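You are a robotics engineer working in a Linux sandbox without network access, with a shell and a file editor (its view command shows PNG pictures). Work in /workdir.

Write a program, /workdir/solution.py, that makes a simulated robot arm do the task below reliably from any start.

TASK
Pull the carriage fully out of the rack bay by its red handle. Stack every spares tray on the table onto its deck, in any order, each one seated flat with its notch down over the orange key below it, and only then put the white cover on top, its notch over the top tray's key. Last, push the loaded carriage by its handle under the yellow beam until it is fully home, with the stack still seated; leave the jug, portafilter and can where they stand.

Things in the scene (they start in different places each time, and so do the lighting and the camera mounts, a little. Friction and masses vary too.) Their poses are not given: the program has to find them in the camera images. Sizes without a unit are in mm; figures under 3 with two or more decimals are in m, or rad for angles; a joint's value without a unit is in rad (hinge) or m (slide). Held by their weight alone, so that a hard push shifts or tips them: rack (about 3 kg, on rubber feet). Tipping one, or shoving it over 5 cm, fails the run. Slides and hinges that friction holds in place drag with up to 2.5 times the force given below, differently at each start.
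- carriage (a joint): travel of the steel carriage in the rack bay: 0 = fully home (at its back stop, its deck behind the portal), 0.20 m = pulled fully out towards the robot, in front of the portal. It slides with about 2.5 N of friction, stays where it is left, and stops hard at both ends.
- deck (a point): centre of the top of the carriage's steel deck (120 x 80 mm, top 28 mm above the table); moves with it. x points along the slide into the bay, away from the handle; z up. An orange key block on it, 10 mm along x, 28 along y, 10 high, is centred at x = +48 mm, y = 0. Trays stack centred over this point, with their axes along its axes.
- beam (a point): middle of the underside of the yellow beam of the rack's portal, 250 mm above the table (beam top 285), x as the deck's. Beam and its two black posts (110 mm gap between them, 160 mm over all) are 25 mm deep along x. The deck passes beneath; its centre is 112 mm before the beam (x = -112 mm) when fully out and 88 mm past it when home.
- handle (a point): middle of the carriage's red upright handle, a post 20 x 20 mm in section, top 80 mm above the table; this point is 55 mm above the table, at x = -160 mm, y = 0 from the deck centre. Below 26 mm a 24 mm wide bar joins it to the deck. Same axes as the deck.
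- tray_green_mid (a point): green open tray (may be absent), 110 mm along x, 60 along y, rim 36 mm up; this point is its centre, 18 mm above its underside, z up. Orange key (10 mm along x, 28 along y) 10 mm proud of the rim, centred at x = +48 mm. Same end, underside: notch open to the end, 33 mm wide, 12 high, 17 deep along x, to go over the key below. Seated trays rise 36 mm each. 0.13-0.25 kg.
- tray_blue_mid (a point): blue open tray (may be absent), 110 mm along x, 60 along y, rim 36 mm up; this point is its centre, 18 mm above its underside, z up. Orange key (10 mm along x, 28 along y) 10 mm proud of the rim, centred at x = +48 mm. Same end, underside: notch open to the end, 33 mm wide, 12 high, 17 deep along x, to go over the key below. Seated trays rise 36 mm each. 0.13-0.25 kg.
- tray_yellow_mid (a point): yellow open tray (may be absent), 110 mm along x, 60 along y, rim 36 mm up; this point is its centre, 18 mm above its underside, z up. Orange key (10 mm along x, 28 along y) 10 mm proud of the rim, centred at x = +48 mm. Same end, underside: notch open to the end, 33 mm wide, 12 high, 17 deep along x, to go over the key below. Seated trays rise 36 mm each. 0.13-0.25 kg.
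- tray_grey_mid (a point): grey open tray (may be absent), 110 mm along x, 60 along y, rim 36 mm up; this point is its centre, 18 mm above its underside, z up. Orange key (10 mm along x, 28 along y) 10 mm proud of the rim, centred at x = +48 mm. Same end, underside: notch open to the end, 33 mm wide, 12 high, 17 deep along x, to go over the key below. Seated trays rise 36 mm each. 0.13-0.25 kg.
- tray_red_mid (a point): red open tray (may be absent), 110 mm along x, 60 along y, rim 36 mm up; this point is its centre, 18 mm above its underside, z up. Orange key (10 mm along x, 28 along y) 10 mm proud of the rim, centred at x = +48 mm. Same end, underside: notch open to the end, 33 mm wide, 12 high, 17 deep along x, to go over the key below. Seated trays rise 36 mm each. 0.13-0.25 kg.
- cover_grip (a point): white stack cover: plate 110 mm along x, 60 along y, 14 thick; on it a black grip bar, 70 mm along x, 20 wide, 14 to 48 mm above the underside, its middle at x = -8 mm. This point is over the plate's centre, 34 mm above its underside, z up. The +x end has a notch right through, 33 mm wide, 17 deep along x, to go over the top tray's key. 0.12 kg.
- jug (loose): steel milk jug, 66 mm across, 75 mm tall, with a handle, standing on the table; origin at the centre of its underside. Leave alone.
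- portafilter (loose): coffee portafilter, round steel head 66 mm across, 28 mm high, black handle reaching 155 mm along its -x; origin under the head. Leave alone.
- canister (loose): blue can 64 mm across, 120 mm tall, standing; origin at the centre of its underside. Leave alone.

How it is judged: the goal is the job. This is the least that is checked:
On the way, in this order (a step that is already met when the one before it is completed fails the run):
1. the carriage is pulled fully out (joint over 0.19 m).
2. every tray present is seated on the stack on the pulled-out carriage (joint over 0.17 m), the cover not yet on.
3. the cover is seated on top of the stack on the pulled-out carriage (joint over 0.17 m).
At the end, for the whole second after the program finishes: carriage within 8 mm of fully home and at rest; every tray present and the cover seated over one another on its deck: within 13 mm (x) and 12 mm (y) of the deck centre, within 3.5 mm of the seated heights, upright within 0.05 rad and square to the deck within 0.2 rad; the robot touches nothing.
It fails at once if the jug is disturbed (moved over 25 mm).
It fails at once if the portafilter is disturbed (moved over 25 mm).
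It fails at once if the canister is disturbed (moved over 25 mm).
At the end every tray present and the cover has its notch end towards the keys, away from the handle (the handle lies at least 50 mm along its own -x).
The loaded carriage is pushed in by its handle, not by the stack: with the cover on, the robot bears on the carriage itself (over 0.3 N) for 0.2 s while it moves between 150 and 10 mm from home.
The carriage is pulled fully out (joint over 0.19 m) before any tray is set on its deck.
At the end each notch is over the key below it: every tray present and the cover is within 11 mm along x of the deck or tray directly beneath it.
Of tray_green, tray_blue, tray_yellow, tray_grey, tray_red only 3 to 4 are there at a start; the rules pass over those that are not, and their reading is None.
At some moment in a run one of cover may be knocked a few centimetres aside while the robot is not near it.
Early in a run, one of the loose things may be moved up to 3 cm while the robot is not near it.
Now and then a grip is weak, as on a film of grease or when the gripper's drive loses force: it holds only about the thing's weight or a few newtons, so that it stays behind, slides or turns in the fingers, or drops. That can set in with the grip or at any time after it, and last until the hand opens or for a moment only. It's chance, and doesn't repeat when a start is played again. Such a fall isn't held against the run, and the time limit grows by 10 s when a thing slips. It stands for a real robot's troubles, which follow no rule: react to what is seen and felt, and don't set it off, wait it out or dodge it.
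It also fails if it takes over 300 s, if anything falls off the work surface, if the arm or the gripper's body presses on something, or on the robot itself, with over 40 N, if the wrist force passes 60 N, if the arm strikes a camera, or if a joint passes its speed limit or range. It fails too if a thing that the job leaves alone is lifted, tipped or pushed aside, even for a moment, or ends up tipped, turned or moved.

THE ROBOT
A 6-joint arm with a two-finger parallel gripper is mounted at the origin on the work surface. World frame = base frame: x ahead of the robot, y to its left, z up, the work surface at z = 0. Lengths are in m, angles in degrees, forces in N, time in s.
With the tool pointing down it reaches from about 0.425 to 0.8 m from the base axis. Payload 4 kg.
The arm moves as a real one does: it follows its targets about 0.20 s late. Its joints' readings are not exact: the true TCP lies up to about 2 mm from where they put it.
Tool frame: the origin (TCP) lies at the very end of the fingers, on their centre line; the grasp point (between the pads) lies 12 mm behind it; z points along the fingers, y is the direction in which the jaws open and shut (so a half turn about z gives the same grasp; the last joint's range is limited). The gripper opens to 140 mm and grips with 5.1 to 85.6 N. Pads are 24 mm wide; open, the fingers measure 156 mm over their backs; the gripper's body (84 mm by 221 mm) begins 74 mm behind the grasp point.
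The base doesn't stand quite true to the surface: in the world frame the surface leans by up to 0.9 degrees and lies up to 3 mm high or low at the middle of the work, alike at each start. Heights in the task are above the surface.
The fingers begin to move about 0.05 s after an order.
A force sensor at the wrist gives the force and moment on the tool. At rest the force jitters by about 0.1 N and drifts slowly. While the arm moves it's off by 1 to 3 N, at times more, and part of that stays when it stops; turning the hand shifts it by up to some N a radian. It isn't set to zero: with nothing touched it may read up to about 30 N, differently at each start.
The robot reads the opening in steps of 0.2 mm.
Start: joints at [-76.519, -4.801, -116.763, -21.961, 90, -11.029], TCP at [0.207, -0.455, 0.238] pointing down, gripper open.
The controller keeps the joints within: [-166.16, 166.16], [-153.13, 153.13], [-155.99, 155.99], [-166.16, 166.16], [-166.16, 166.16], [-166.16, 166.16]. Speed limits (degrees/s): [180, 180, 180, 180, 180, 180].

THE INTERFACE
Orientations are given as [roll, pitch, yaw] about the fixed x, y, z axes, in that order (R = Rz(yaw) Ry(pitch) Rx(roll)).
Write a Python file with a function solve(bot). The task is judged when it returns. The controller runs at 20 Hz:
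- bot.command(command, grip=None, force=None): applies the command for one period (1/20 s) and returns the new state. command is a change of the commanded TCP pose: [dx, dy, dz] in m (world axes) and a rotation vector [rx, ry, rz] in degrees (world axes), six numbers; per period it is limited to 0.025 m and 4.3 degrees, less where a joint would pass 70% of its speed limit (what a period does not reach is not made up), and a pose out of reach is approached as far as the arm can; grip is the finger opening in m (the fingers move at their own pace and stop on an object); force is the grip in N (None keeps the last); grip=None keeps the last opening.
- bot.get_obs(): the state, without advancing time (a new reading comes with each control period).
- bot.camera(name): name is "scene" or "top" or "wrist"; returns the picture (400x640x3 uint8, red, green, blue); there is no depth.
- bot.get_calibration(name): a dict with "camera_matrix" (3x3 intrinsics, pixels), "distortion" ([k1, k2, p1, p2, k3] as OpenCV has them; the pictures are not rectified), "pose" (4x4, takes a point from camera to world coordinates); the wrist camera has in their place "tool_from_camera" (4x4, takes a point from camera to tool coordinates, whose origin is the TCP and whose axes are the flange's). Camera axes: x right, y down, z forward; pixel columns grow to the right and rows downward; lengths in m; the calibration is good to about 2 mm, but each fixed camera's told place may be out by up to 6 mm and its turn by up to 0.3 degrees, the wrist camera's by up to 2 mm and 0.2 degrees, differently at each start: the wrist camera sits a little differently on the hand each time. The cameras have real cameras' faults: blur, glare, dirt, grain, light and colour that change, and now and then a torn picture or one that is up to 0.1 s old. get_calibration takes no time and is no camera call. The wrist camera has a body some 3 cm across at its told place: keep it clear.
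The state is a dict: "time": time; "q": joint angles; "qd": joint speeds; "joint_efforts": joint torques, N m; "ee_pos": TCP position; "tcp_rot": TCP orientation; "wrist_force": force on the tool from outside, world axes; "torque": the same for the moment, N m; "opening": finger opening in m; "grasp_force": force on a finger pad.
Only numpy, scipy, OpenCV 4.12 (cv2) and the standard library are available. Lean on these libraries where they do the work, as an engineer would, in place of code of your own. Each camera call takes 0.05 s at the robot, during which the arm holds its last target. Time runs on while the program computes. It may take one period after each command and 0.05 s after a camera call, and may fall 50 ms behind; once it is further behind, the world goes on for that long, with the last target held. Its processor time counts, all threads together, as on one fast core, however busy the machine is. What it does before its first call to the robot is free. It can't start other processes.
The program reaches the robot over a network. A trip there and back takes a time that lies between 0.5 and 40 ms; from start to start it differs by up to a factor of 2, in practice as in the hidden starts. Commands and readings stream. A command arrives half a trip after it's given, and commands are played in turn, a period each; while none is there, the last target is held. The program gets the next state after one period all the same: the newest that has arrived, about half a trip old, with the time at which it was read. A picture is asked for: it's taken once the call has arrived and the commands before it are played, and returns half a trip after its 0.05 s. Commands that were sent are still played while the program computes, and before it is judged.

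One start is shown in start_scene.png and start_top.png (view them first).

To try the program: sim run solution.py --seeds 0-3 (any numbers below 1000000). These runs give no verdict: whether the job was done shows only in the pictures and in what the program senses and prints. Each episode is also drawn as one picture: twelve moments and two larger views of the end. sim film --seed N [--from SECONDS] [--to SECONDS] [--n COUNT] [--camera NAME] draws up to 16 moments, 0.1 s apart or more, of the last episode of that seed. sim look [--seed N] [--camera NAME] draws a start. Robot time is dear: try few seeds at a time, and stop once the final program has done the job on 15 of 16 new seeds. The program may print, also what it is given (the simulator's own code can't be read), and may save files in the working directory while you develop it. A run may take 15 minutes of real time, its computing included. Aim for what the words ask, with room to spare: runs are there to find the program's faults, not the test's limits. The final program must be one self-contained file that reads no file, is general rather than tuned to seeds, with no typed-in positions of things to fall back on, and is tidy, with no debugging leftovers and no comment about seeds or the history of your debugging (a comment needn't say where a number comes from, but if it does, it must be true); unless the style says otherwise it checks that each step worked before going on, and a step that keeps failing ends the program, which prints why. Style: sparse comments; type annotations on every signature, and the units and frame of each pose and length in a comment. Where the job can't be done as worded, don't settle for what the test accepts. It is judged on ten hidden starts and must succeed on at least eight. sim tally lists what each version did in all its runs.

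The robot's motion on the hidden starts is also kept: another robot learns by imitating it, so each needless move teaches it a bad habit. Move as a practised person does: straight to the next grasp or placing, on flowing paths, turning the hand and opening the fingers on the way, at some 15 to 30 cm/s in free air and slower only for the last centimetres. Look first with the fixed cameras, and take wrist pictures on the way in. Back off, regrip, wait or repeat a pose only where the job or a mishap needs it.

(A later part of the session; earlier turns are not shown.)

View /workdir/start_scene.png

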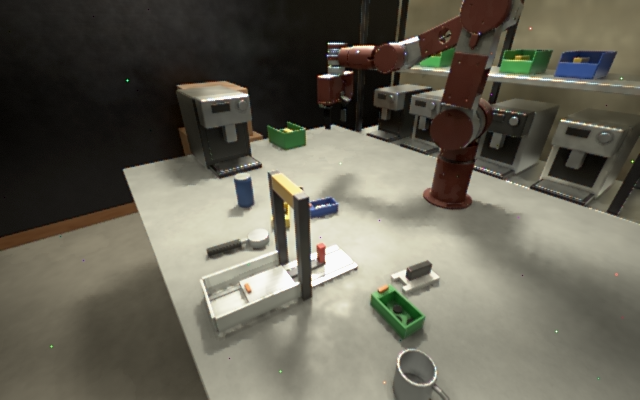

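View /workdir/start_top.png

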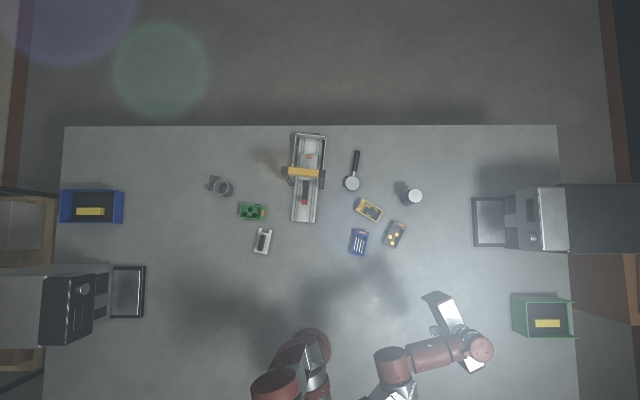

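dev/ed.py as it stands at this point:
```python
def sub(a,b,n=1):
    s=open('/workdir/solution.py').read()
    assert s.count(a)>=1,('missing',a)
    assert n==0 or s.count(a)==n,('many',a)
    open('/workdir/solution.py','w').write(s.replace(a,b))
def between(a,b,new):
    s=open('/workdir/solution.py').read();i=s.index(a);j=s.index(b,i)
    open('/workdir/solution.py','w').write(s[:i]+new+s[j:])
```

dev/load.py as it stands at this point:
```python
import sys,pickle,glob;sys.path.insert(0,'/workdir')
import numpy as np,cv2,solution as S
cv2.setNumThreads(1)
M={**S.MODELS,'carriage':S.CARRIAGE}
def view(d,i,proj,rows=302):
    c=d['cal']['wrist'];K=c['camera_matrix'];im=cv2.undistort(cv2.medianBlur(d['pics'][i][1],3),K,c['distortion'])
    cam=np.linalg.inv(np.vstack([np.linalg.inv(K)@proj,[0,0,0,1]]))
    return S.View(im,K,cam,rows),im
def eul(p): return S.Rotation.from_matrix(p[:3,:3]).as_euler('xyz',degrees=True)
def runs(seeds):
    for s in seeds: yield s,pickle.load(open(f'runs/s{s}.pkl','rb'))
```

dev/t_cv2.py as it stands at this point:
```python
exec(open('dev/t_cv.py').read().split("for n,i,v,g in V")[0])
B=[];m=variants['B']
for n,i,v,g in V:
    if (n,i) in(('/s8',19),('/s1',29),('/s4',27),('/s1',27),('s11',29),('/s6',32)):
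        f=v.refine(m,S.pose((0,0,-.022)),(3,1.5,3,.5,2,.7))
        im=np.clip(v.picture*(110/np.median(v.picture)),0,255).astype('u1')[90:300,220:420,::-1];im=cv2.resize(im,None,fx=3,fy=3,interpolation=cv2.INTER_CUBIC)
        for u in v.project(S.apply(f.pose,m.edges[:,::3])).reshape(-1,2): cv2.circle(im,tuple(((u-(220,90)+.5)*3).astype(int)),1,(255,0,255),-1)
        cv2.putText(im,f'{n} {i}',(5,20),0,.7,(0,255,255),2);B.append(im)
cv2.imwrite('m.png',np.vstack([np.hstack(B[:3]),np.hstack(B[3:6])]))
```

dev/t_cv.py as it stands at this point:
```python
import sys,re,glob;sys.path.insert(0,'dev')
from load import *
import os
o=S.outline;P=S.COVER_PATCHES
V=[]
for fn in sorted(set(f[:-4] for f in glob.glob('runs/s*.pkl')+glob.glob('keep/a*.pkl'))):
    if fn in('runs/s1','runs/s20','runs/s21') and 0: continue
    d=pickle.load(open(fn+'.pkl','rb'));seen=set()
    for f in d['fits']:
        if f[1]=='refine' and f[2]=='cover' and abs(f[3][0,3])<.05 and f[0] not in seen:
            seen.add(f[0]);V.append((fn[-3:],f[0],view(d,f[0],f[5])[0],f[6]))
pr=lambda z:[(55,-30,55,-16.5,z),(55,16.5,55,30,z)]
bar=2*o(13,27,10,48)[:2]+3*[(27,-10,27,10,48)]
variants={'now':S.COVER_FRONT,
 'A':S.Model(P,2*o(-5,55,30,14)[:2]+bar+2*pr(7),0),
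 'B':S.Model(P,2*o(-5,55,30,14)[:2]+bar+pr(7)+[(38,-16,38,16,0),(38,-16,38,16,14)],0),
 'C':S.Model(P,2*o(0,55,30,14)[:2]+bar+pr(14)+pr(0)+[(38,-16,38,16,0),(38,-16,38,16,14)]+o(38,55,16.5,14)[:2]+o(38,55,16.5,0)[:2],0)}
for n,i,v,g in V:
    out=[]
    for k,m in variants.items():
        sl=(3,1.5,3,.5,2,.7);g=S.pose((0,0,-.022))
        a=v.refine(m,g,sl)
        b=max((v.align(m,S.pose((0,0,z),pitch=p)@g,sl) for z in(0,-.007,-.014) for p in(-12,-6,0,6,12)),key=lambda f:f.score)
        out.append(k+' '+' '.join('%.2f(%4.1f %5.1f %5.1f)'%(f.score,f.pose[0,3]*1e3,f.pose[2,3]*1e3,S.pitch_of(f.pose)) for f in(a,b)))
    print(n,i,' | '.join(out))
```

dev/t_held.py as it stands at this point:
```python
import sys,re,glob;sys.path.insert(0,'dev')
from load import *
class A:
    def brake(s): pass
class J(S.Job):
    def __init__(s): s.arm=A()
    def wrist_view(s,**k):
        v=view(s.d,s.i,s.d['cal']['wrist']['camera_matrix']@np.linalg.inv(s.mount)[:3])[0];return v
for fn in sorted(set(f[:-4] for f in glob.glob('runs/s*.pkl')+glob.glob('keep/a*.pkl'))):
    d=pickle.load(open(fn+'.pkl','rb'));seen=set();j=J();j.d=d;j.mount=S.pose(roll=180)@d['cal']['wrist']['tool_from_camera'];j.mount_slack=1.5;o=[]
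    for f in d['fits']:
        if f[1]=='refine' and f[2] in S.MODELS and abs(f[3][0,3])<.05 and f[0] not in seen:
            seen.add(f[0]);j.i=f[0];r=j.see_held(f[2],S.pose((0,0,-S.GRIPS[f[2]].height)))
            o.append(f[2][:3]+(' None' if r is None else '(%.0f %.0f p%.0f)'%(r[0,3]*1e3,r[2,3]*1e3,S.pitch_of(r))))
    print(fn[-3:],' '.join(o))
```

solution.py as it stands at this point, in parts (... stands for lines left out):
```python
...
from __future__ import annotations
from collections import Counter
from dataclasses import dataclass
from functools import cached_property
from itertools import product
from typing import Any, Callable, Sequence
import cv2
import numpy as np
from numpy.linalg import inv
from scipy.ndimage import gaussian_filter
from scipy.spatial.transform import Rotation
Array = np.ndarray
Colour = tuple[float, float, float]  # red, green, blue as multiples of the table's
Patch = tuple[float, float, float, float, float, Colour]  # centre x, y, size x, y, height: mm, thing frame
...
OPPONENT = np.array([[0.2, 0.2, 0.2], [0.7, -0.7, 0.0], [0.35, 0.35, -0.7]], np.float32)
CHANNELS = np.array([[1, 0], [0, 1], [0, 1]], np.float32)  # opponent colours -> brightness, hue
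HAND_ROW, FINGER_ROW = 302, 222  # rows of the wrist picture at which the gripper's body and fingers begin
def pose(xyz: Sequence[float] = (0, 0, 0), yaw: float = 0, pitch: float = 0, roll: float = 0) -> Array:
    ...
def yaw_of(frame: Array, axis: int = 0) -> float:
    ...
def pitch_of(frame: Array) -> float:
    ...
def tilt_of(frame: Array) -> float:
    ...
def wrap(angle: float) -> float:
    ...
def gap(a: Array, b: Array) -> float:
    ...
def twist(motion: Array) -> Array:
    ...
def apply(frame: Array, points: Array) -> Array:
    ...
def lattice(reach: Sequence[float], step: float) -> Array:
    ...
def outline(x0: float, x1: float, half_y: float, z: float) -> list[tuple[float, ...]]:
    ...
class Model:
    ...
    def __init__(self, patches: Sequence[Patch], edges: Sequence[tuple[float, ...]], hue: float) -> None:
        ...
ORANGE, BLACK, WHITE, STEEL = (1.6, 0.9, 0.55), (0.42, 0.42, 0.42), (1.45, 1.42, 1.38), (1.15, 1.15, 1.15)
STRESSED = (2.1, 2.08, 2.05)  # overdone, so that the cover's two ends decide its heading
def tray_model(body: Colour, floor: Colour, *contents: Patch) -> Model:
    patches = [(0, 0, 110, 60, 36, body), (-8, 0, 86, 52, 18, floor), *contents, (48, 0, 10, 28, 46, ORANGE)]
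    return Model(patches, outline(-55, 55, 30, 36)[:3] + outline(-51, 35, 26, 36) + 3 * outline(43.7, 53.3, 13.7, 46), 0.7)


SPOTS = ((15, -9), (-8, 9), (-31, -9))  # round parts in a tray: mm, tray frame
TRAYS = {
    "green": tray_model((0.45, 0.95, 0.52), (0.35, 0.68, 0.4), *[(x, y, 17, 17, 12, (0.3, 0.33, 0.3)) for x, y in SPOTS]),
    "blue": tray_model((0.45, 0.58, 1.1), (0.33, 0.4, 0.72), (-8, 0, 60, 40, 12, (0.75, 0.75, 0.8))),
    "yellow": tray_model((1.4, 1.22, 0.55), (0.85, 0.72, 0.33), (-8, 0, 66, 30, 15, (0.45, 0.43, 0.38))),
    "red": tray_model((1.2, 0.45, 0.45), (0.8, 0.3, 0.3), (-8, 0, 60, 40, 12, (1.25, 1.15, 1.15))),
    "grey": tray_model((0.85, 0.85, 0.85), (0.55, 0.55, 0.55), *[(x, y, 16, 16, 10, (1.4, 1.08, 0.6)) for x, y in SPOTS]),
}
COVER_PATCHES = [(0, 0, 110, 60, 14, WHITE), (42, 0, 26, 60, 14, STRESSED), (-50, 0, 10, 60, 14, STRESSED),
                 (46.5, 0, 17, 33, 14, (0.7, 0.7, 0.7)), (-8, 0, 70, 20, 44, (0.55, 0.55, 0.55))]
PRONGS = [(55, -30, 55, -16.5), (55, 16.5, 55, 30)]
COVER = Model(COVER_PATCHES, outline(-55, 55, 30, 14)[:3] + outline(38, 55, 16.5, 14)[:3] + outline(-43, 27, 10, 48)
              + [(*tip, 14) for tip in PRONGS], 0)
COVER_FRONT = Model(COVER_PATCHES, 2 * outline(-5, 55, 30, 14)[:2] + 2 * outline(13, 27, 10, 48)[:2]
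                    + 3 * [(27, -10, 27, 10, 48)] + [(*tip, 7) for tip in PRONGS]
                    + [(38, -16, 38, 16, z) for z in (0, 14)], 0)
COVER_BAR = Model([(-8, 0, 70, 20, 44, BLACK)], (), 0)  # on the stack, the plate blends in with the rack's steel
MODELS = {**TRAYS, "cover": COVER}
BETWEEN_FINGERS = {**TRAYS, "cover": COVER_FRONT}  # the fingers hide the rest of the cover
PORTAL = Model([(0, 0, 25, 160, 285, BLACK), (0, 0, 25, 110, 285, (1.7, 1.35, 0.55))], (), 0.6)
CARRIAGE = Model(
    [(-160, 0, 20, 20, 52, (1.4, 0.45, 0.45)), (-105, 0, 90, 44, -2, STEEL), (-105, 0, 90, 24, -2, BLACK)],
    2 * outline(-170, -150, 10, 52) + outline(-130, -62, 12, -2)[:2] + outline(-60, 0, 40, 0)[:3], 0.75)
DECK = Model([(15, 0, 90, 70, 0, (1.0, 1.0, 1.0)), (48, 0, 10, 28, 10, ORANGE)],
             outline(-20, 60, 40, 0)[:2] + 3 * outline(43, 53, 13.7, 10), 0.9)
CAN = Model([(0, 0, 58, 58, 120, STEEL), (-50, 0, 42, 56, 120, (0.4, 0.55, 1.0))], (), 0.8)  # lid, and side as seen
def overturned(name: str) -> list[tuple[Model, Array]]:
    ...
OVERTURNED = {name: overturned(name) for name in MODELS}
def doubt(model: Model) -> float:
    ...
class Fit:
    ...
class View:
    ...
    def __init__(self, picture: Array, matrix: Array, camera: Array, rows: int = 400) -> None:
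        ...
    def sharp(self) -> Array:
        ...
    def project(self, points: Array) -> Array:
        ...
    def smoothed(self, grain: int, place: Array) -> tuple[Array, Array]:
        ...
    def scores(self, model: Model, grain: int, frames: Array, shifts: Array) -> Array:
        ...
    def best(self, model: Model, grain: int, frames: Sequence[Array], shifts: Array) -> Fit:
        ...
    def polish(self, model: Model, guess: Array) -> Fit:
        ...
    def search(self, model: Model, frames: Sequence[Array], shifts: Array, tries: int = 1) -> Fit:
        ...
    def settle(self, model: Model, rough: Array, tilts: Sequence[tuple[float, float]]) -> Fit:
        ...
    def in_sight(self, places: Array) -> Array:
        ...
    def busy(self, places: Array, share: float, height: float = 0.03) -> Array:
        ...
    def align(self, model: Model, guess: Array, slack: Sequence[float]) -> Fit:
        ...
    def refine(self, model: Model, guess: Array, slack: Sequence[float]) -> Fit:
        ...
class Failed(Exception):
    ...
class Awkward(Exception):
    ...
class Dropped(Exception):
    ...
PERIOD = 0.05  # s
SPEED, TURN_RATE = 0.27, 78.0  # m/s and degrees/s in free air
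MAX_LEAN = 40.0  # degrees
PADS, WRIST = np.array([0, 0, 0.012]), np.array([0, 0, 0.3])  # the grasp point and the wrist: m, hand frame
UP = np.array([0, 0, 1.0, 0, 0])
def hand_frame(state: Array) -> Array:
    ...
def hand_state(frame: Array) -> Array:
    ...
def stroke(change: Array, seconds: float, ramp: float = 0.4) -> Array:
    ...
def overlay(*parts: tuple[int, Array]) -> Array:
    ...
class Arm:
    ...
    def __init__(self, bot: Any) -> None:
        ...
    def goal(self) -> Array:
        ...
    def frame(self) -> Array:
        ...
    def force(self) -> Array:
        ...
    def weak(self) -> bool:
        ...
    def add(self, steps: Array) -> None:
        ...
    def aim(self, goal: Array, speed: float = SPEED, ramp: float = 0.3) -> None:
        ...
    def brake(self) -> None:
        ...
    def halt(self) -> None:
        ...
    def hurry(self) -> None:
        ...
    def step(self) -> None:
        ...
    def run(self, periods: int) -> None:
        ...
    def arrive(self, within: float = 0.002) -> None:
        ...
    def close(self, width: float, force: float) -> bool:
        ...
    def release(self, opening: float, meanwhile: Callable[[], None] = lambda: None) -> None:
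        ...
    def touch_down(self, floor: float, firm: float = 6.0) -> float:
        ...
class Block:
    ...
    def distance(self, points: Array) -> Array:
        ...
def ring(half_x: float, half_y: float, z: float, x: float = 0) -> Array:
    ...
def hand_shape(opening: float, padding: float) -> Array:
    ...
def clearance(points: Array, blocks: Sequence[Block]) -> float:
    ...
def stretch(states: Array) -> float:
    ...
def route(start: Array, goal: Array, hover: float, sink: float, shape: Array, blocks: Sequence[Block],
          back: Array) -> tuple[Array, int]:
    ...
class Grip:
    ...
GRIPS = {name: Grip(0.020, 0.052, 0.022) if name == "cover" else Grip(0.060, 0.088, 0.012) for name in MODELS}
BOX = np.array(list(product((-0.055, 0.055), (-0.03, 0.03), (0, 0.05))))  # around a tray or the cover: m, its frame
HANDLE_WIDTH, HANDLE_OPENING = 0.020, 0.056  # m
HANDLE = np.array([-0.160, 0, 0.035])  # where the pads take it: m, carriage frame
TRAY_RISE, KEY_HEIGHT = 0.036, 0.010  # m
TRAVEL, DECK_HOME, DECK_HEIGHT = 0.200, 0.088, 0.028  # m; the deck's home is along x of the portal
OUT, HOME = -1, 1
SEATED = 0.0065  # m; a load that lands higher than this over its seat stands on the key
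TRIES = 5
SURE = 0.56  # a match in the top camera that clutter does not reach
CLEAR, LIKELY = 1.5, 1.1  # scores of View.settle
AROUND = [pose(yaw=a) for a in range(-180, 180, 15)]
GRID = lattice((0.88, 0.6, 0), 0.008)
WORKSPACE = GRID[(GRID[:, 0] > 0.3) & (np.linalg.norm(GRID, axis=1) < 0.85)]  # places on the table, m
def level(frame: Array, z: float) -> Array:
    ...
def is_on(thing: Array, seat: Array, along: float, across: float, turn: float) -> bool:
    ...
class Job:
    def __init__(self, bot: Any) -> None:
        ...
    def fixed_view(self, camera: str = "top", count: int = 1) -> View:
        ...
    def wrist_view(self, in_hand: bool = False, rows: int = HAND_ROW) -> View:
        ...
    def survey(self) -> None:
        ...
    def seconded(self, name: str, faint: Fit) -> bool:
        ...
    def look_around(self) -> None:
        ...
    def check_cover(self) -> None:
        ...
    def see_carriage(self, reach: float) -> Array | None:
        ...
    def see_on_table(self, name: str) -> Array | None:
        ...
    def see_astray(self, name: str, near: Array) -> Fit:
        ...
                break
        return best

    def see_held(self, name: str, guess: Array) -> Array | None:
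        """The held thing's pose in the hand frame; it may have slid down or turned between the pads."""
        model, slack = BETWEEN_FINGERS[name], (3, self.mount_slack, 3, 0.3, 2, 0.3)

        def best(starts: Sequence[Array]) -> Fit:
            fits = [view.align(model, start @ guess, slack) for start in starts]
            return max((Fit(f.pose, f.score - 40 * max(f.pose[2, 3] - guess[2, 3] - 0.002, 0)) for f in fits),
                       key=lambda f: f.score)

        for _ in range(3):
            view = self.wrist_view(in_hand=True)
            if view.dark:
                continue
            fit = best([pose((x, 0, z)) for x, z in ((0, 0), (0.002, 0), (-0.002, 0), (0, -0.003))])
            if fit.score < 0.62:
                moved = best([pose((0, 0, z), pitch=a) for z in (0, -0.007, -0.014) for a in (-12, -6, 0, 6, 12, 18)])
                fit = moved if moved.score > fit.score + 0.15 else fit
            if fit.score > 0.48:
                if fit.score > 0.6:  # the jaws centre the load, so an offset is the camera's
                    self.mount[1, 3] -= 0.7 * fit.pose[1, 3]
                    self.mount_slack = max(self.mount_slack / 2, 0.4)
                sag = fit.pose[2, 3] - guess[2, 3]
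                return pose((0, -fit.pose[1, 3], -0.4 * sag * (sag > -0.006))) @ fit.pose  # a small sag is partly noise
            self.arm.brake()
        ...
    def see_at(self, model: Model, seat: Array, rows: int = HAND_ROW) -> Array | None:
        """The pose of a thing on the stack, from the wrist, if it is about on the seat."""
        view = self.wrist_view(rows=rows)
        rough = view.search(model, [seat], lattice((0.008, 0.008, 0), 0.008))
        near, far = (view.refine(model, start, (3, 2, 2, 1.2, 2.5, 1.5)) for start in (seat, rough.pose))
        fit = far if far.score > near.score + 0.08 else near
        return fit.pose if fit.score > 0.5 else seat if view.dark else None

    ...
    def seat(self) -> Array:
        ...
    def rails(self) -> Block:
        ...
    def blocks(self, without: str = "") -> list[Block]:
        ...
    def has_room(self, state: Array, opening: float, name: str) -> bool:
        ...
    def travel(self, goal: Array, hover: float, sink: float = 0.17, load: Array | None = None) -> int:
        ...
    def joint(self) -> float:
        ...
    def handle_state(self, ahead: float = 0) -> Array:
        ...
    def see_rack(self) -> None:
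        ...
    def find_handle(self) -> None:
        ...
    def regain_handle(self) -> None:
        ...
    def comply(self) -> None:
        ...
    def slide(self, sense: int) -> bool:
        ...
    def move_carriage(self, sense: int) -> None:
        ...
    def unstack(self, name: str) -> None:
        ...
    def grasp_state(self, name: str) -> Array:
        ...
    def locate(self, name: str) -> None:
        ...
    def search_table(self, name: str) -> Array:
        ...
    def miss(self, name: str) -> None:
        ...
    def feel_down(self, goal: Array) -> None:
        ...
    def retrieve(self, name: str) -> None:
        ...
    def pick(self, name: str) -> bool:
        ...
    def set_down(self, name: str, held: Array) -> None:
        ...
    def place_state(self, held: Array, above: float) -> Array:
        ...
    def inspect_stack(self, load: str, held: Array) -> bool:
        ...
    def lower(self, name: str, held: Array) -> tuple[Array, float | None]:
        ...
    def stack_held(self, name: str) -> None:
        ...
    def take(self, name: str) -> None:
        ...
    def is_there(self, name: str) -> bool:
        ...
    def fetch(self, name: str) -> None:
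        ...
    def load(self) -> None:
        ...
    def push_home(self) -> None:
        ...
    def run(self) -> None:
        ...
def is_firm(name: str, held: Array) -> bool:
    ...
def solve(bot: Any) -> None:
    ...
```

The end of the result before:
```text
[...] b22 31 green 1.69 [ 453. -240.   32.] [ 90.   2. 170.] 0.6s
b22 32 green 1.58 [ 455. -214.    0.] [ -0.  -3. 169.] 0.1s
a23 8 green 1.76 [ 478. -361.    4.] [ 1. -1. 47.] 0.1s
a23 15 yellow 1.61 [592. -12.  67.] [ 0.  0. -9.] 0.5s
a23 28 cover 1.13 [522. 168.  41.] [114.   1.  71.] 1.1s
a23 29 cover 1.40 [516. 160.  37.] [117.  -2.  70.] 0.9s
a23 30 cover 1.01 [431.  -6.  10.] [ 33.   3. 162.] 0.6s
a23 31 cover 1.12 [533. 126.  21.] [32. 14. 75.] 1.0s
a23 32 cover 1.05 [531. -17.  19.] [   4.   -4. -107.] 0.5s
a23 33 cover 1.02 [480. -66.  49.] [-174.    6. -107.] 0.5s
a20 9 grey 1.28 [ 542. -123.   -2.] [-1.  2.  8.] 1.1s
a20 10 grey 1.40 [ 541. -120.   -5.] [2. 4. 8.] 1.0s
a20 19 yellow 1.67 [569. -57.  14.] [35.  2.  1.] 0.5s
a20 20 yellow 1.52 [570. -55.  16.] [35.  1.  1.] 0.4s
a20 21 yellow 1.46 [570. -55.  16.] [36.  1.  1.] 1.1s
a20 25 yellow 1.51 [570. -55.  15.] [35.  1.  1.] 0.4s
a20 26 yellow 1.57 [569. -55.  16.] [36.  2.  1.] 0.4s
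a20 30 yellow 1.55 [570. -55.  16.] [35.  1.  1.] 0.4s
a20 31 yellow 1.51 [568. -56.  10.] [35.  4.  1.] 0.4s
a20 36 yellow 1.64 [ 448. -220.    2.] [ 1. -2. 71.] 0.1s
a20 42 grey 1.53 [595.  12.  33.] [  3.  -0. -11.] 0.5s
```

```bash
cd /workdir && cat > dev/t_cv3.py <<'E'
exec(open('dev/t_cv.py').read().split("for n,i,v,g in V")[0])
base=2*o(-5,55,30,14)[:2]+bar
variants={'B':variants['B'],
'D':S.Model(P,base+pr(7)+[(38,-16,38,16,0),(38,-30,38,30,14),(27,-8,27,8,14)],0),
'E':S.Model(P,base+pr(7)+[(38,-16,38,16,0),(38,-30,38,30,14)]+2*[(27,-8,27,8,14)]+o(38,55,16.5,7)[:2],0)}
for n,i,v,g in V:
    if v.dark or n[0]=='a': continue
    out=[]
    for k,m in variants.items():
        sl=(3,.6,3,.3,2,.3);g=S.pose((0,0,-.022))
        def best(st): return max((S.Fit(f.pose,f.score-40*max(f.pose[2,3]+.02,0)-.008*abs(S.pitch_of(f.pose))) for f in (v.align(m,s@g,sl) for s in st)),key=lambda f:f.score)
        a=best([S.pose((x,0,z)) for x,z in((0,0),(.002,0),(-.002,0),(0,-.003))])
        b=best([S.pose((0,0,z),pitch=p) for z in(0,-.007,-.014) for p in(-12,-6,6,12,18)])
        out.append(k+' '+' '.join('%.2f(%4.1f %5.1f %5.1f)'%(f.score,f.pose[0,3]*1e3,f.pose[2,3]*1e3,S.pitch_of(f.pose)) for f in(a,b)))
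    print(n,i,' | '.join(out))
E
python3 dev/t_cv3.py
```

```text
/s1 28 B 0.75( 2.6 -25.0   1.1) 0.83( 3.1 -26.1   0.1) | D 0.71( 2.4 -24.8   1.3) 0.74( 2.7 -24.9   0.9) | E 0.62( 2.5 -24.7   1.3) 0.71( 2.8 -25.7   0.5)
/s1 29 B 0.56( 2.5 -19.1   2.8) 0.78( 2.7 -23.2   1.3) | D 0.58( 2.7 -19.4   2.5) 0.78( 3.2 -23.6   0.6) | E 0.57( 2.8 -19.7   2.2) 0.74( 3.3 -23.6   0.5)
s11 29 B 0.72( 0.2 -25.9  -0.0) 0.72( 0.1 -26.1   0.1) | D 0.66( 0.3 -25.9  -0.1) 0.66( 0.2 -26.1   0.1) | E 0.66( 0.3 -26.0  -0.1) 0.66( 0.2 -26.2   0.1)
s11 30 B 0.68(-1.1 -23.9   1.8) 0.70(-1.4 -23.4   2.4) | D 0.61(-0.8 -23.9   1.6) 0.62( 0.1 -25.4   0.0) | E 0.67(-0.8 -23.9   1.6) 0.68(-0.2 -24.3   0.6)
s20 58 B 0.79( 0.0 -23.0   0.7) 0.79( 0.1 -23.1   0.5) | D 0.74(-0.0 -22.8   0.8) 0.75(-0.0 -24.2   0.3) | E 0.74(-0.1 -22.8   0.8) 0.74(-0.0 -24.2   0.3)
s21 33 B 0.83(-1.5 -19.8   7.7) 0.90(-1.7 -23.5   0.0) | D 0.77(-2.2 -22.3   1.0) 0.84(-2.1 -23.0   0.6) | E 0.73(-2.3 -22.1   1.2) 0.82(-2.1 -23.0   0.5)
s22 40 B 0.89(-1.5 -24.9   0.6) 0.86(-1.3 -25.2   0.1) | D 0.81(-1.8 -24.7   0.8) 0.81(-1.7 -25.4   0.4) | E 0.76(-1.9 -24.5   1.0) 0.77(-1.8 -24.5   0.7)
/s3 29 B 0.89(-0.2 -21.0   0.4) 0.90(-0.1 -21.5  -0.0) | D 0.84(-0.1 -21.1   0.3) 0.84( 0.0 -21.2   0.0) | E 0.83(-0.1 -21.1   0.3) 0.83( 0.0 -21.2   0.0)
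/s3 30 B 0.69( 0.2 -21.1   0.1) 0.69( 0.3 -21.1  -0.1) | D 0.62( 0.1 -20.7   0.3) 0.62( 0.2 -20.9   0.1) | E 0.63(-0.1 -20.7   0.4) 0.63(-0.0 -21.5  -0.0)
/s4 26 B 0.85(-2.5 -21.2   1.4) 0.89(-2.2 -22.6   0.3) | D 0.80(-2.5 -21.2   1.4) 0.81(-2.2 -22.5   0.4) | E 0.82(-2.5 -21.0   1.4) 0.80(-2.3 -22.5   0.5)
/s4 27 B 0.48(-2.5 -23.8   0.7) 0.66(-2.5 -22.6   8.2) | D 0.49(-3.3 -24.2   1.4) 0.71(-2.6 -21.5   8.6) | E 0.62(-3.5 -24.1   1.5) 0.59(-2.6 -22.7   8.2)
/s6 31 B 0.86(-1.0 -20.6   0.4) 0.93(-0.6 -21.2  -0.3) | D 0.78(-0.9 -20.7   0.4) 0.84(-0.5 -21.7  -0.6) | E 0.77(-0.9 -20.7   0.3) 0.83(-0.5 -21.2  -0.4)
/s6 32 B 0.74(-2.8 -22.0   2.0) 0.74(-2.7 -22.0   1.8) | D 0.77(-2.8 -22.1   1.9) 0.77(-2.6 -22.1   1.7) | E 0.76(-2.7 -22.1   1.9) 0.75(-2.8 -21.9   2.2)
/s8 19 B 0.54( 1.7 -14.7   1.5) 0.57( 1.7 -15.4   1.1) | D 0.52( 1.6 -14.7   1.6) 0.52( 1.5 -14.6   1.8) | E 0.46( 1.5 -14.6   1.6) 0.49( 1.6 -15.3   1.3)
/s8 28 B 0.68(-2.0 -20.1   0.8) 0.69(-1.4 -20.6   0.0) | D 0.72(-2.6 -19.6   1.7) 0.72(-1.6 -20.5   0.2) | E 0.73(-2.0 -19.8   0.9) 0.74(-1.7 -20.2   0.4)
/s8 30 B 0.71(-0.4 -19.9  -0.8) 0.72(-0.3 -20.0  -0.9) | D 0.71(-0.5 -19.9  -0.7) 0.71(-0.3 -20.0  -1.0) | E 0.70(-0.5 -19.8  -0.7) 0.70(-0.4 -19.8  -1.0)
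/s9 23 B 0.89(-0.3 -23.6   0.6) 1.00(-0.1 -23.8  -0.0) | D 0.77(-0.6 -23.3   0.9) 0.84(-0.4 -24.6   0.0) | E 0.73(-0.7 -22.9   1.0) 0.80(-0.5 -24.2   0.2)
/s9 24 B 0.68(-1.0 -21.8   1.4) 0.69(-0.6 -23.2   0.4) | D 0.61(-1.2 -21.6   1.6) 0.68(-0.8 -21.9   1.0) | E 0.64(-1.2 -21.5   1.7) 0.73(-1.0 -21.7   1.2)
```

```bash
cd /workdir && cat > dev/e10.py <<'E'
import sys;sys.path.insert(0,'dev')
from ed import *
between('COVER_FRONT = ','COVER_BAR =','''COVER_FRONT = Model(COVER_PATCHES, 2 * outline(-5, 55, 30, 14)[:2] + 2 * outline(13, 27, 10, 48)[:2]
                    + 3 * [(27, -10, 27, 10, 48)] + 2 * [(27, -8, 27, 8, 14)] + [(*tip, 7) for tip in PRONGS]
                    + outline(38, 55, 16.5, 7)[:2] + [(38, -16, 38, 16, 0), (38, -30, 38, 30, 14)], 0)
''')
between('''        def best(starts: Sequence[Array]) -> Fit:''','''                if fit.score > 0.6:  # the jaws''','''        def merit(fit: Fit) -> float:
            return fit.score - 40 * max(fit.pose[2, 3] - guess[2, 3] - 0.002, 0) - 0.008 * tilt_of(inv(guess) @ fit.pose)

        def best(starts: Sequence[Array]) -> Fit:
            return max((view.align(model, start @ guess, slack) for start in starts), key=merit)

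        for _ in range(3):
            view = self.wrist_view(in_hand=True)
            if view.dark:
                continue
            fit = best([pose((x, 0, z)) for x, z in ((0, 0), (0.002, 0), (-0.002, 0), (0, -0.003))])
            if merit(fit) < 0.6:
                moved = best([pose((0, 0, z), pitch=a) for z in (0, -0.007, -0.014) for a in (-12, -6, 0, 6, 12, 18)])
                fit = moved if merit(moved) > merit(fit) + 0.1 else fit
            if fit.score > 0.5:
''')
sub('''                if fit.score > 0.6:  # the jaws''','''                if merit(fit) > 0.6:  # the jaws''')
sub('''                return pose((0, -fit.pose[1, 3], -0.4 * sag * (sag > -0.006))) @ fit.pose  # a small sag is partly noise
''','''                trusted = sag if sag < -0.006 else min(0.6 * sag, 0.002)  # a small one is partly noise
                return pose((0, -fit.pose[1, 3], trusted - sag)) @ fit.pose
''')
E
python3 dev/e10.py && python3 dev/t_held.py; sed -i 's/for n,i,v,g in V:/for n,i,v,g in []:/' dev/t_cv.py; cat > dev/t_at.py <<'E'
import sys,re,glob;sys.path.insert(0,'dev')
from load import *
class J(S.Job):
    def __init__(s): pass
    def wrist_view(s,**k): return s.v
for fn in sorted(set(f[:-4] for f in glob.glob('runs/s*.pkl'))):
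    d=pickle.load(open(fn+'.pkl','rb'));seen=set();j=J();o=[]
    for f in d['fits']:
        if f[1]=='refine' and f[2]=='cover' and f[3][0,3]>.3 and f[6][2,3]>.1 and f[0] not in seen and f[6][0,3]<.7:
            seen.add(f[0]);j.v=view(d,f[0],f[5])[0];r=j.see_at(S.COVER_FRONT,f[6]);q=j.v.refine(S.COVER_FRONT,f[6],(3,2,2,1.2,2.5,1.5))
            e=np.linalg.inv(f[6])@(q.pose if r is None else r);print(fn,f[0],r is not None and S.is_on(r,f[6],.005,.004,3),'%.2f'%q.score,(e[:3,3]*1e3).round(1),eul(e).round(1))
E
python3 dev/t_at.py
```

```text
a20 gre(-1 -11 p1) gre(-0 -11 p-0) yel(3 -10 p-4) yel(0 -12 p-0) yel(1 -12 p-1) gre(0 -12 p-0) gre(-6 -27 p2) yel(1 -12 p-1) red(1 -13 p0) cov(-0 -23 p1)
a21 yel(0 -11 p1) yel(1 -11 p0) gre None gre None gre(-0 -11 p-1) gre(-1 -11 p0) red(-0 -13 p0) cov(-2 -22 p1)
a22 red(0 -12 p-0) red(-0 -12 p1) gre(-1 -14 p0) blu(-1 -13 p1) blu(-4 -26 p2)
a23 gre(8 -11 p1) yel None yel(-0 -11 p0) yel(-1 -12 p0) red(1 -13 p-1) red(-3 -29 p1)
/s1 gre(0 -13 p0) gre(0 -12 p1) yel(0 -12 p-0) yel(0 -12 p-0) blu(0 -12 p-0) blu(-0 -14 p-0) red(1 -13 p1) red(1 -14 p0) cov(0 -22 p-0) cov(3 -24 p1) cov(3 -21 p2)
s11 blu(-0 -14 p1) blu(-1 -14 p1) gre(1 -14 p2) gre(1 -14 p2) yel(-2 -13 p1) yel(-2 -13 p1) red(-1 -14 p1) red(-1 -14 p1) cov(0 -24 p-0) cov(-1 -23 p2)
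s20 gre(-1 -11 p1) gre(-0 -11 p-0) yel(3 -10 p-4) yel(0 -12 p-0) yel(1 -12 p-1) gre(0 -12 p-0) gre(-6 -27 p2) yel(1 -12 p-1) red(1 -13 p0) cov(-0 -23 p1)
s21 yel(0 -11 p1) yel(1 -11 p0) gre None gre None gre(-0 -11 p-1) gre(-1 -11 p0) red(-0 -13 p0) cov(-2 -22 p1)
s22 red(-1 -12 p1) red(-1 -12 p1) gre None gre(1 -10 p-2) gre(0 -10 p-0) blu(-1 -13 p1) blu(-4 -26 p2) gre(-0 -19 p3) gre(-0 -19 p4) cov(-2 -23 p1)
s23 gre(-0 -10 p-1) gre(-1 -10 p1) yel(-3 -15 p6) yel(-0 -11 p0) yel(-0 -12 p0) red(-4 -15 p9)
/s3 gre(2 -13 p-1) gre(1 -13 p0) gre(-2 -12 p1) gre(-1 -13 p1) yel(-1 -12 p1) yel(-1 -12 p1) blu(-1 -36 p1) blu(-2 -12 p0) blu(-2 -12 p0) cov(-0 -21 p0) cov(-0 -21 p0)
/s4 gre(0 -14 p0) gre(0 -14 p0) red(-1 -13 p1) red(-1 -15 p2) gre(2 -14 p1) gre(2 -14 p1) cov(-3 -21 p1) cov(-3 -23 p2)
/s6 blu(1 -12 p1) blu(1 -13 p1) gre(1 -11 p0) gre(1 -12 p-0) yel(2 -12 p1) yel(1 -15 p3) red(-3 -12 p2) red(-2 -13 p0) cov(-1 -21 p0) cov(-3 -22 p2)
/s8 gre(1 -12 p-1) yel(-1 -14 p1) blu(2 -13 p1) cov(2 -20 p2) cov(-2 -21 p1) cov(-0 -21 p-1)
/s9 gre(0 -13 p-0) gre(1 -14 p-1) red(-1 -12 p2) red(-0 -12 p0) blu(1 -13 p0) blu(2 -13 p-0) cov(-1 -23 p1) cov(-1 -22 p2)
runs/s1 31 True 0.57 [ 0.9 -0.5  1.5] [-0.7  2.2  0.5]
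runs/s11 32 True 0.74 [0.6 0.1 1.1] [-0.4  1.8 -0.2]
runs/s20 60 True 0.54 [ 2.3 -1.   3.5] [-0.9  1.2  0.1]
runs/s21 35 False 0.66 [ 2.2 -1.6  8.9] [-0.5  2.2  0.5]
runs/s22 28 True 0.60 [ 1.1 -2.6  2.2] [ 1.   0.5 -0.4]
runs/s22 29 False 0.74 [-1.8 -3.5  5.4] [-2.8  0.1  3.6]
runs/s22 42 True 0.74 [-1.6  0.2 -1.8] [ 0.5  2.5 -0. ]
runs/s23 24 False 0.60 [ 4.1 -0.4 14.2] [ 0.2 -6.  -0.2]
runs/s3 32 True 0.63 [-0.6 -0.5  0.4] [0.7 1.2 0.3]
runs/s4 28 True 0.69 [ 2.4  0.1 -2.4] [-0.1  0.2 -0. ]
runs/s6 33 True 0.69 [2.3 0.3 0.4] [3.  1.9 0.2]
runs/s8 21 True 0.66 [ 1.5 -1.4  5.3] [-1.1  1.   0.2]
runs/s9 25 False 0.66 [ 1.7 -0.4  6.9] [-4.   2.6  0.4]
```

```bash
cd /workdir && cat > dev/t_at2.py <<'E'
import sys,re,glob;sys.path.insert(0,'dev')
from load import *
o=S.outline;FORK=o(38,55,16.5,14)[:3]+[(*t,14) for t in S.PRONGS]
old=S.Model(S.COVER_PATCHES,o(15,55,30,14)[:2]+2*FORK+2*o(13,27,10,48)[:2]+3*[(27,-10,27,10,48)],0)
new=S.COVER_FRONT
mix=S.Model(S.COVER_PATCHES,2*o(13,55,30,14)[:2]+2*o(-15,27,10,48)[:2]+3*[(27,-10,27,10,48)]+2*[(27,-8,27,8,14)]+[(*t,7) for t in S.PRONGS]+o(38,55,16.5,12)[:2]+[(38,-30,38,30,14)],0)
B=[]
for fn in sorted(set(f[:-4] for f in glob.glob('runs/s*.pkl'))):
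    d=pickle.load(open(fn+'.pkl','rb'));seen=set()
    for f in d['fits']:
        if f[1]=='refine' and f[2]=='cover' and f[3][0,3]>.3 and f[6][2,3]>.1 and f[0] not in seen and f[6][0,3]<.7 and (fn[-2:],f[0]) not in(('22',28),('22',29),('23',24)):
            seen.add(f[0]);v,im=view(d,f[0],f[5]);out=[]
            for m,sl in((old,(3,2,2,1.2,2.5,1.5)),(new,(3,1.5,1,.6,1.5,1.5)),(mix,(3,2,2,1.2,2.5,1.5)),(mix,(3,1.5,1,.6,1.5,1.5))):
                q=v.refine(m,f[6],sl);e=np.linalg.inv(f[6])@q.pose;out.append('%.2f(%4.1f %4.1f %4.1f t%.1f y%4.1f)'%(q.score,*e[:3,3]*1e3,S.tilt_of(e),S.yaw_of(e)))
            print(fn[-3:],' | '.join(out));B.append(cv2.resize(np.clip(im*(110/np.median(im[:300])),0,255).astype('u1')[100:300,220:420,::-1],None,fx=2,fy=2))
cv2.imwrite('m.png',np.vstack([np.hstack(B[:5]),np.hstack(B[5:10])]))
E
python3 dev/t_at2.py
```

View /workdir/m.png

```text
/s1 0.84( 1.7 -0.8  0.1 t1.2 y 0.8) | 0.51( 0.9 -0.5  0.9 t1.9 y 0.5) | 0.68( 1.4 -0.4 -0.1 t1.1 y 0.5) | 0.68( 1.5 -0.4 -0.1 t1.0 y 0.5)
s11 0.80( 1.1 -0.0 -0.7 t0.8 y-0.1) | 0.71( 1.0  0.2  0.5 t1.1 y-0.3) | 0.68( 1.1 -0.0 -1.0 t0.7 y-0.0) | 0.62( 1.1  0.1 -0.7 t0.7 y-0.2)
s20 0.64( 2.5 -1.1  3.0 t1.2 y 0.3) | 0.57( 2.2 -0.9  2.1 t1.2 y-0.3) | 0.55( 2.1 -1.6  4.3 t2.2 y 1.1) | 0.52( 3.0 -1.4  1.5 t4.0 y 1.0)
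s21 0.92( 3.8  0.5 -1.9 t2.4 y-0.7) | 0.60( 1.2  0.7  0.7 t1.2 y-0.9) | 0.70( 1.0  0.4  0.9 t1.5 y-0.4) | 0.70( 1.1  0.2  0.5 t1.1 y-0.3)
s22 0.72( 3.5  0.0 -3.1 t3.0 y 0.0) | 0.74(-1.5  0.1 -1.5 t2.5 y-0.0) | 0.70(-1.5  0.3 -1.3 t2.6 y-0.2) | 0.70(-1.4  0.2 -1.0 t2.5 y-0.2)
/s3 0.88(-0.0 -0.6  0.2 t0.9 y 0.4) | 0.63(-0.6 -0.5  0.2 t1.3 y 0.4) | 0.67(-0.7 -0.4  0.1 t1.4 y 0.2) | 0.67(-0.7 -0.5  0.0 t1.3 y 0.3)
/s4 0.84( 5.8  0.1 -4.4 t3.7 y 0.1) | 0.69( 2.5  0.2 -1.6 t0.4 y-0.1) | 0.67( 2.4  0.0 -3.1 t0.2 y 0.1) | 0.67( 2.4  0.1 -2.1 t0.3 y 0.0)
/s6 0.80( 2.8  0.7 -1.9 t1.4 y-0.7) | 0.74( 1.9 -0.2 -0.2 t2.3 y 0.4) | 0.64( 2.7  0.2 -2.6 t0.5 y-0.1) | 0.58( 2.8  0.0 -1.4 t0.8 y 0.0)
/s8 0.60( 1.6 -1.2  3.3 t1.3 y-0.0) | 0.63( 1.5 -2.0  3.1 t1.1 y 0.8) | 0.58( 1.5 -1.6  3.4 t1.6 y 0.2) | 0.54( 1.5 -1.6  2.0 t1.2 y 0.2)
/s9 0.64( 2.0  0.0  4.7 t3.8 y-0.2) | 0.63( 1.9 -1.0  3.1 t1.4 y 1.9) | 0.61( 1.7  0.6  5.0 t2.5 y 0.4) | 0.33( 1.7  0.3  2.9 t1.5 y 0.7)
```

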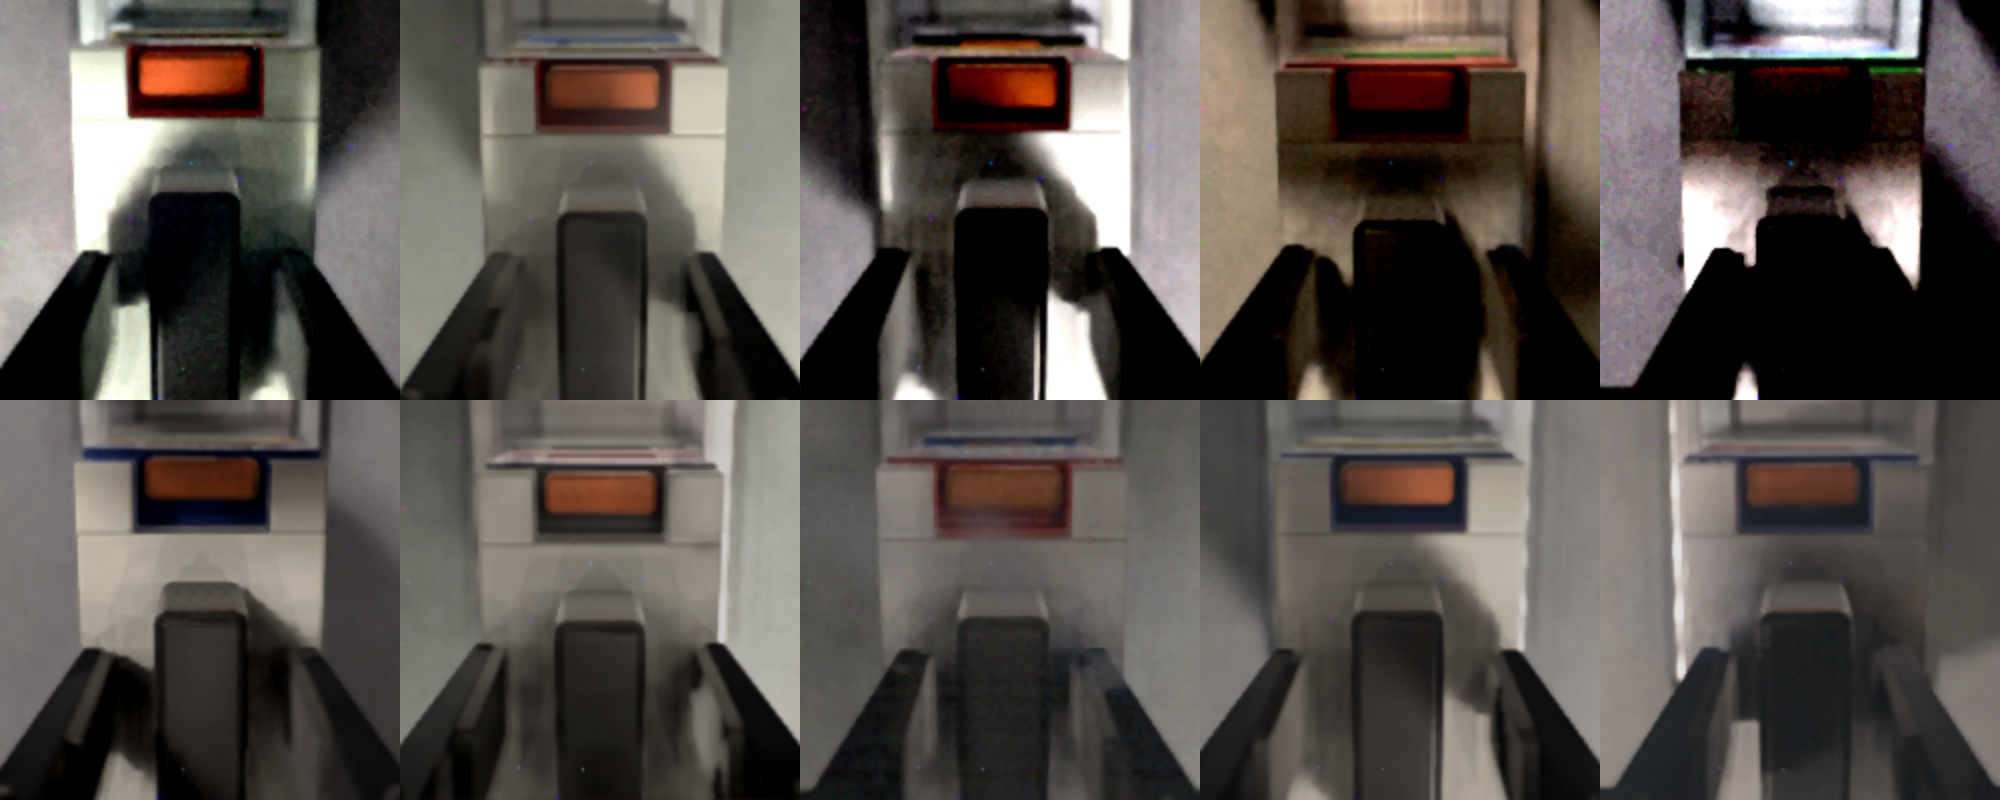

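```bash
cd /workdir && cat > dev/e11.py <<'E'
import sys;sys.path.insert(0,'dev')
from ed import *
sub("view.refine(model, start, (3, 2, 2, 1.2, 2.5, 1.5))","view.refine(model, start, (3, 1.5, 1.1, 0.6, 1.6, 1.5))")
sub("        return fit.pose if fit.score > 0.5 else seat if view.dark else None","        return seat if view.dark else fit.pose if fit.score > 0.45 else None")
E
python3 dev/e11.py; cat > dev/t_at.py <<'E'
import sys,re,glob;sys.path.insert(0,'dev')
from load import *
class J(S.Job):
    def __init__(s): pass
    def wrist_view(s,**k): return s.v
for fn in sorted(set(f[:-4] for f in glob.glob('runs/s*.pkl'))):
    d=pickle.load(open(fn+'.pkl','rb'));seen=set();j=J();o=[]
    for f in d['fits']:
        if f[1]=='refine' and f[3][0,3]>.3 and f[6][2,3]>.02 and f[0] not in seen and f[6][0,3]<.7 and f[2] in S.MODELS:
            seen.add(f[0]);ob=d['pics'][f[0]][2]
            if ob['ee_pos'][2]-f[6][2,3]>.035: continue
            j.v=view(d,f[0],f[5])[0];m=S.BETWEEN_FINGERS[f[2]];r=j.see_at(m,f[6]);q=j.v.refine(m,f[6],(3,1.5,1.1,.6,1.6,1.5))
            e=np.linalg.inv(f[6])@(q.pose if r is None else r);print(fn[-3:],f[0],f[2],'dark'*bool(j.v.dark),r is not None and S.is_on(r,f[6],.005,.004,3),'%.2f'%q.score,(e[:3,3]*1e3).round(1),eul(e).round(1))
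E
python3 dev/t_at.py
```

```text
/s1 10 grey  True 0.71 [ 1.6  0.8 -1.1] [-0.1 -0.1 -0.1]
/s1 15 yellow dark True 0.82 [0. 0. 0.] [0. 0. 0.]
/s1 20 blue  True 0.82 [ 1.7 -0.1 -0.2] [-0.  -0.2 -0.1]
/s1 25 red dark True 0.68 [-0.  0.  0.] [0. 0. 0.]
/s1 31 cover  True 0.51 [ 0.9 -0.5  1. ] [-0.3  2.   0.5]
s11 11 blue  True 0.82 [ 1.3  0.4 -0.9] [ 0.   1.6 -0.2]
s11 16 green  True 0.79 [ 2.7  0.6 -1.5] [ 0.1 -0.6 -0.3]
s11 21 yellow  True 0.84 [ 2.1 -0.1 -0.7] [-0.3  1.   0.2]
s11 26 red  True 0.66 [ 1.4  0.1 -0.6] [-0.   1.1 -0. ]
s11 32 cover  True 0.71 [1.  0.2 0.6] [-0.3  1.1 -0.3]
s20 15 grey  True 0.68 [ 2.6 -0.9  2. ] [-0.3  0.3  0.3]
s20 47 grey  True 0.67 [ 4.8  0.2 -0.1] [0.2 0.4 0.1]
s20 51 yellow dark True 0.84 [-0.  0.  0.] [0. 0. 0.]
s20 55 red  True 0.50 [ 3.  -0.2  0.2] [ 0.1 -0.7  0. ]
s20 56 red  True 0.50 [ 3.2 -0.1  0.1] [ 0.1 -1.4  0. ]
s20 60 cover  True 0.51 [ 2.2 -0.9  2.3] [-0.8  0.9 -0.2]
s21 13 yellow  True 0.84 [2.8 0.5 0.8] [ 0.1 -0.   0.1]
s21 27 green  True 0.71 [ 3.1 -0.3  0.4] [-0.3 -0.1  0.4]
s21 31 red  True 0.79 [2.3 0.3 0.5] [ 0.   0.9 -0.3]
s21 35 cover  True 0.66 [1.1 0.1 0.4] [ 0.3  1.  -0.2]
s22 13 red  True 0.82 [ 2.5 -0.3 -0.1] [-0.2  0.4  0.4]
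s22 21 grey  True 0.63 [ 1.6 -0.1 -0.9] [-0.2  1.   0.2]
s22 26 blue  True 0.68 [ 2.9 -1.2 -0.3] [-0.1  1.1  0.2]
s22 38 green  True 0.76 [ 2.1 -0.5  0.4] [0.1 0.6 0.2]
s22 42 cover dark True 0.74 [-0.  0.  0.] [0. 0. 0.]
s23 13 green  True 0.64 [1.9 0.2 2.4] [ 0.   0.3 -0.3]
s23 21 yellow  True 0.89 [ 1.7  0.4 -0. ] [-0.   0.5 -0.2]
/s3 10 grey  True 0.74 [2.  0.  1.1] [-0.  -0.5 -0.1]
/s3 15 green  True 0.84 [ 2.  -0.1  0.1] [-0.   0.1 -0.7]
/s3 20 yellow  True 0.74 [1.3 0.1 0.5] [0.  1.4 0. ]
/s3 23 blue  True 0.76 [ 1.9  3.2 -0.2] [-0.2 -0.  -1.4]
/s3 27 blue  True 0.89 [ 2.1 -0.1 -0.3] [-0.   0.2 -0.3]
/s3 32 cover  True 0.63 [-0.6 -0.5  0.2] [0.5 1.2 0.4]
/s4 18 red  False 0.39 [-2.8  0.6  1. ] [-0.1 -0.1 -0.2]
/s4 23 grey  True 0.82 [ 3.6  0.1 -1. ] [-0.1  0.5 -0.2]
/s4 28 cover  True 0.69 [ 2.5  0.2 -1.8] [-0.   0.3 -0.1]
/s6 18 green  True 0.74 [ 3.  -0.1  2.1] [ 0.  -0.8  0.1]
/s6 23 yellow  True 0.84 [ 3.2 -0.2  1. ] [0.  0.4 0.3]
/s6 28 red  True 0.62 [-3.1 -0.  -1. ] [ 0.2  1.2 -0.5]
/s6 33 cover  True 0.74 [ 1.8 -0.2 -0.1] [0.7 2.2 0.4]
/s8 9 green  True 0.76 [ 1.   0.6 -0.3] [ 0.1 -0.7 -0.4]
/s8 13 yellow  True 0.75 [ 2.5 -0.  -0.3] [ 0.   0.4 -0.2]
/s8 17 blue  True 0.74 [2.3 0.3 0.9] [ 0.2 -0.3  0. ]
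/s8 21 cover  True 0.69 [ 1.5 -1.9  3.4] [-0.9  0.4  0.8]
/s9 10 green  True 0.82 [ 1.5 -0.4  0.3] [0.2 0.5 0.1]
/s9 15 red  True 0.61 [ 2.9 -0.4  0.2] [-0.1  0.7  0.2]
/s9 20 blue  True 0.74 [ 2.7 -0.6 -1. ] [-0.1 -0.   0.8]
/s9 25 cover  True 0.57 [1.6 0.6 4. ] [-0.3  1.8 -0.1]
```

```bash
cd /workdir && cat > dev/e12.py <<'E'
import sys;sys.path.insert(0,'dev')
from ed import *
sub("        return seat if view.dark else fit.pose if fit.score > 0.45 else None","""        if fit.score > 0.45:
            return fit.pose
        return seat if view.dark else rough.pose if rough.score > 0.6 else None""")
sub('''            if view.dark:
                continue
            fit = best([pose((x, 0, z)) for x, z in ((0, 0), (0.002, 0), (-0.002, 0), (0, -0.003))])
            if merit(fit) < 0.6:
''','''            fit = best([pose((x, 0, z)) for x, z in ((0, 0), (0.002, 0), (-0.002, 0), (0, -0.003))])
            if merit(fit) < 0.6:
                if view.dark:
                    continue
''')
E
python3 dev/e12.py; sed -i "s/'%.2f'%q.score,/'%.2f'%q.score,(lambda r:('%.2f'%r.score,(np.linalg.inv(f[6])@r.pose)[:2,3].round(4)))(j.v.search(m,[f[6]],S.lattice((.008,.008,0),.008))),/" dev/t_at.py; python3 dev/t_at.py | grep "red\|cover\|False"; python3 dev/t_held.py | grep -o "cov([^)]*)" | tr '\n' ' '
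```

```text
/s1 25 red dark True 0.68 ('0.50', array([ 0.0028, -0.0014])) [ 1.8 -0.2 -0.2] [0.2 0.1 0.4]
/s1 31 cover  True 0.51 ('0.51', array([ 0.0018, -0.0013])) [ 0.9 -0.5  1. ] [-0.3  2.   0.5]
s11 26 red  True 0.66 ('0.69', array([0.003 , 0.0004])) [ 1.4  0.1 -0.6] [-0.   1.1 -0. ]
s11 32 cover  True 0.71 ('0.42', array([0.0018, 0.0013])) [1.  0.2 0.6] [-0.3  1.1 -0.3]
s20 55 red  True 0.50 ('0.59', array([0.004 , 0.0011])) [ 3.  -0.2  0.2] [ 0.1 -0.7  0. ]
s20 56 red  True 0.50 ('0.59', array([0.004 , 0.0011])) [ 3.2 -0.1  0.1] [ 0.1 -1.4  0. ]
s20 60 cover  True 0.51 ('0.53', array([0.001, 0.001])) [ 2.2 -0.9  2.3] [-0.8  0.9 -0.2]
s21 31 red  True 0.79 ('0.28', array([0.015 , 0.0011])) [2.3 0.3 0.5] [ 0.   0.9 -0.3]
s21 35 cover  True 0.66 ('0.45', array([-0.011 , -0.0005])) [1.1 0.1 0.4] [ 0.3  1.  -0.2]
s22 13 red  True 0.82 ('0.49', array([ 0.005 , -0.0003])) [ 2.5 -0.3 -0.1] [-0.2  0.4  0.4]
s22 42 cover dark True 0.74 ('0.38', array([-0.0113, -0.0032])) [-1.5  0.1 -1.5] [ 0.5  2.5 -0. ]
/s3 32 cover  True 0.63 ('0.48', array([-0.0021, -0.0019])) [-0.6 -0.5  0.2] [0.5 1.2 0.4]
/s4 18 red  True 0.39 ('0.70', array([0.003 , 0.0003])) [3.  0.3 0. ] [ 0.  0. -0.]
/s4 28 cover  True 0.69 ('0.57', array([0.001 , 0.0001])) [ 2.5  0.2 -1.8] [-0.   0.3 -0.1]
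/s6 28 red  True 0.62 ('0.62', array([0.004 , 0.0001])) [-3.1 -0.  -1. ] [ 0.2  1.2 -0.5]
/s6 33 cover  True 0.74 ('0.52', array([ 0.003 , -0.0009])) [ 1.8 -0.2 -0.1] [0.7 2.2 0.4]
/s8 21 cover  True 0.69 ('0.50', array([0.0001, 0.001 ])) [ 1.5 -1.9  3.4] [-0.9  0.4  0.8]
/s9 15 red  True 0.61 ('0.55', array([ 0.0049, -0.0014])) [ 2.9 -0.4  0.2] [-0.1  0.7  0.2]
/s9 25 cover  True 0.57 ('0.41', array([ 0.0019, -0.0012])) [1.6 0.6 4. ] [-0.3  1.8 -0.1]
cov(-0 -22 p1) cov(-2 -22 p1) cov(0 -22 p-0) cov(3 -24 p1) cov(3 -21 p2) cov(0 -24 p-0) cov(-1 -23 p2) cov(-0 -22 p1) cov(-2 -22 p1) cov(-2 -23 p1) cov(-0 -21 p0) cov(-0 -21 p0) cov(-3 -21 p1) cov(-3 -23 p2) cov(-1 -21 p0) cov(-3 -22 p2) cov(2 -20 p2) cov(-2 -21 p1) cov(-0 -21 p-1) cov(-1 -23 p1) cov(-1 -22 p2)
```

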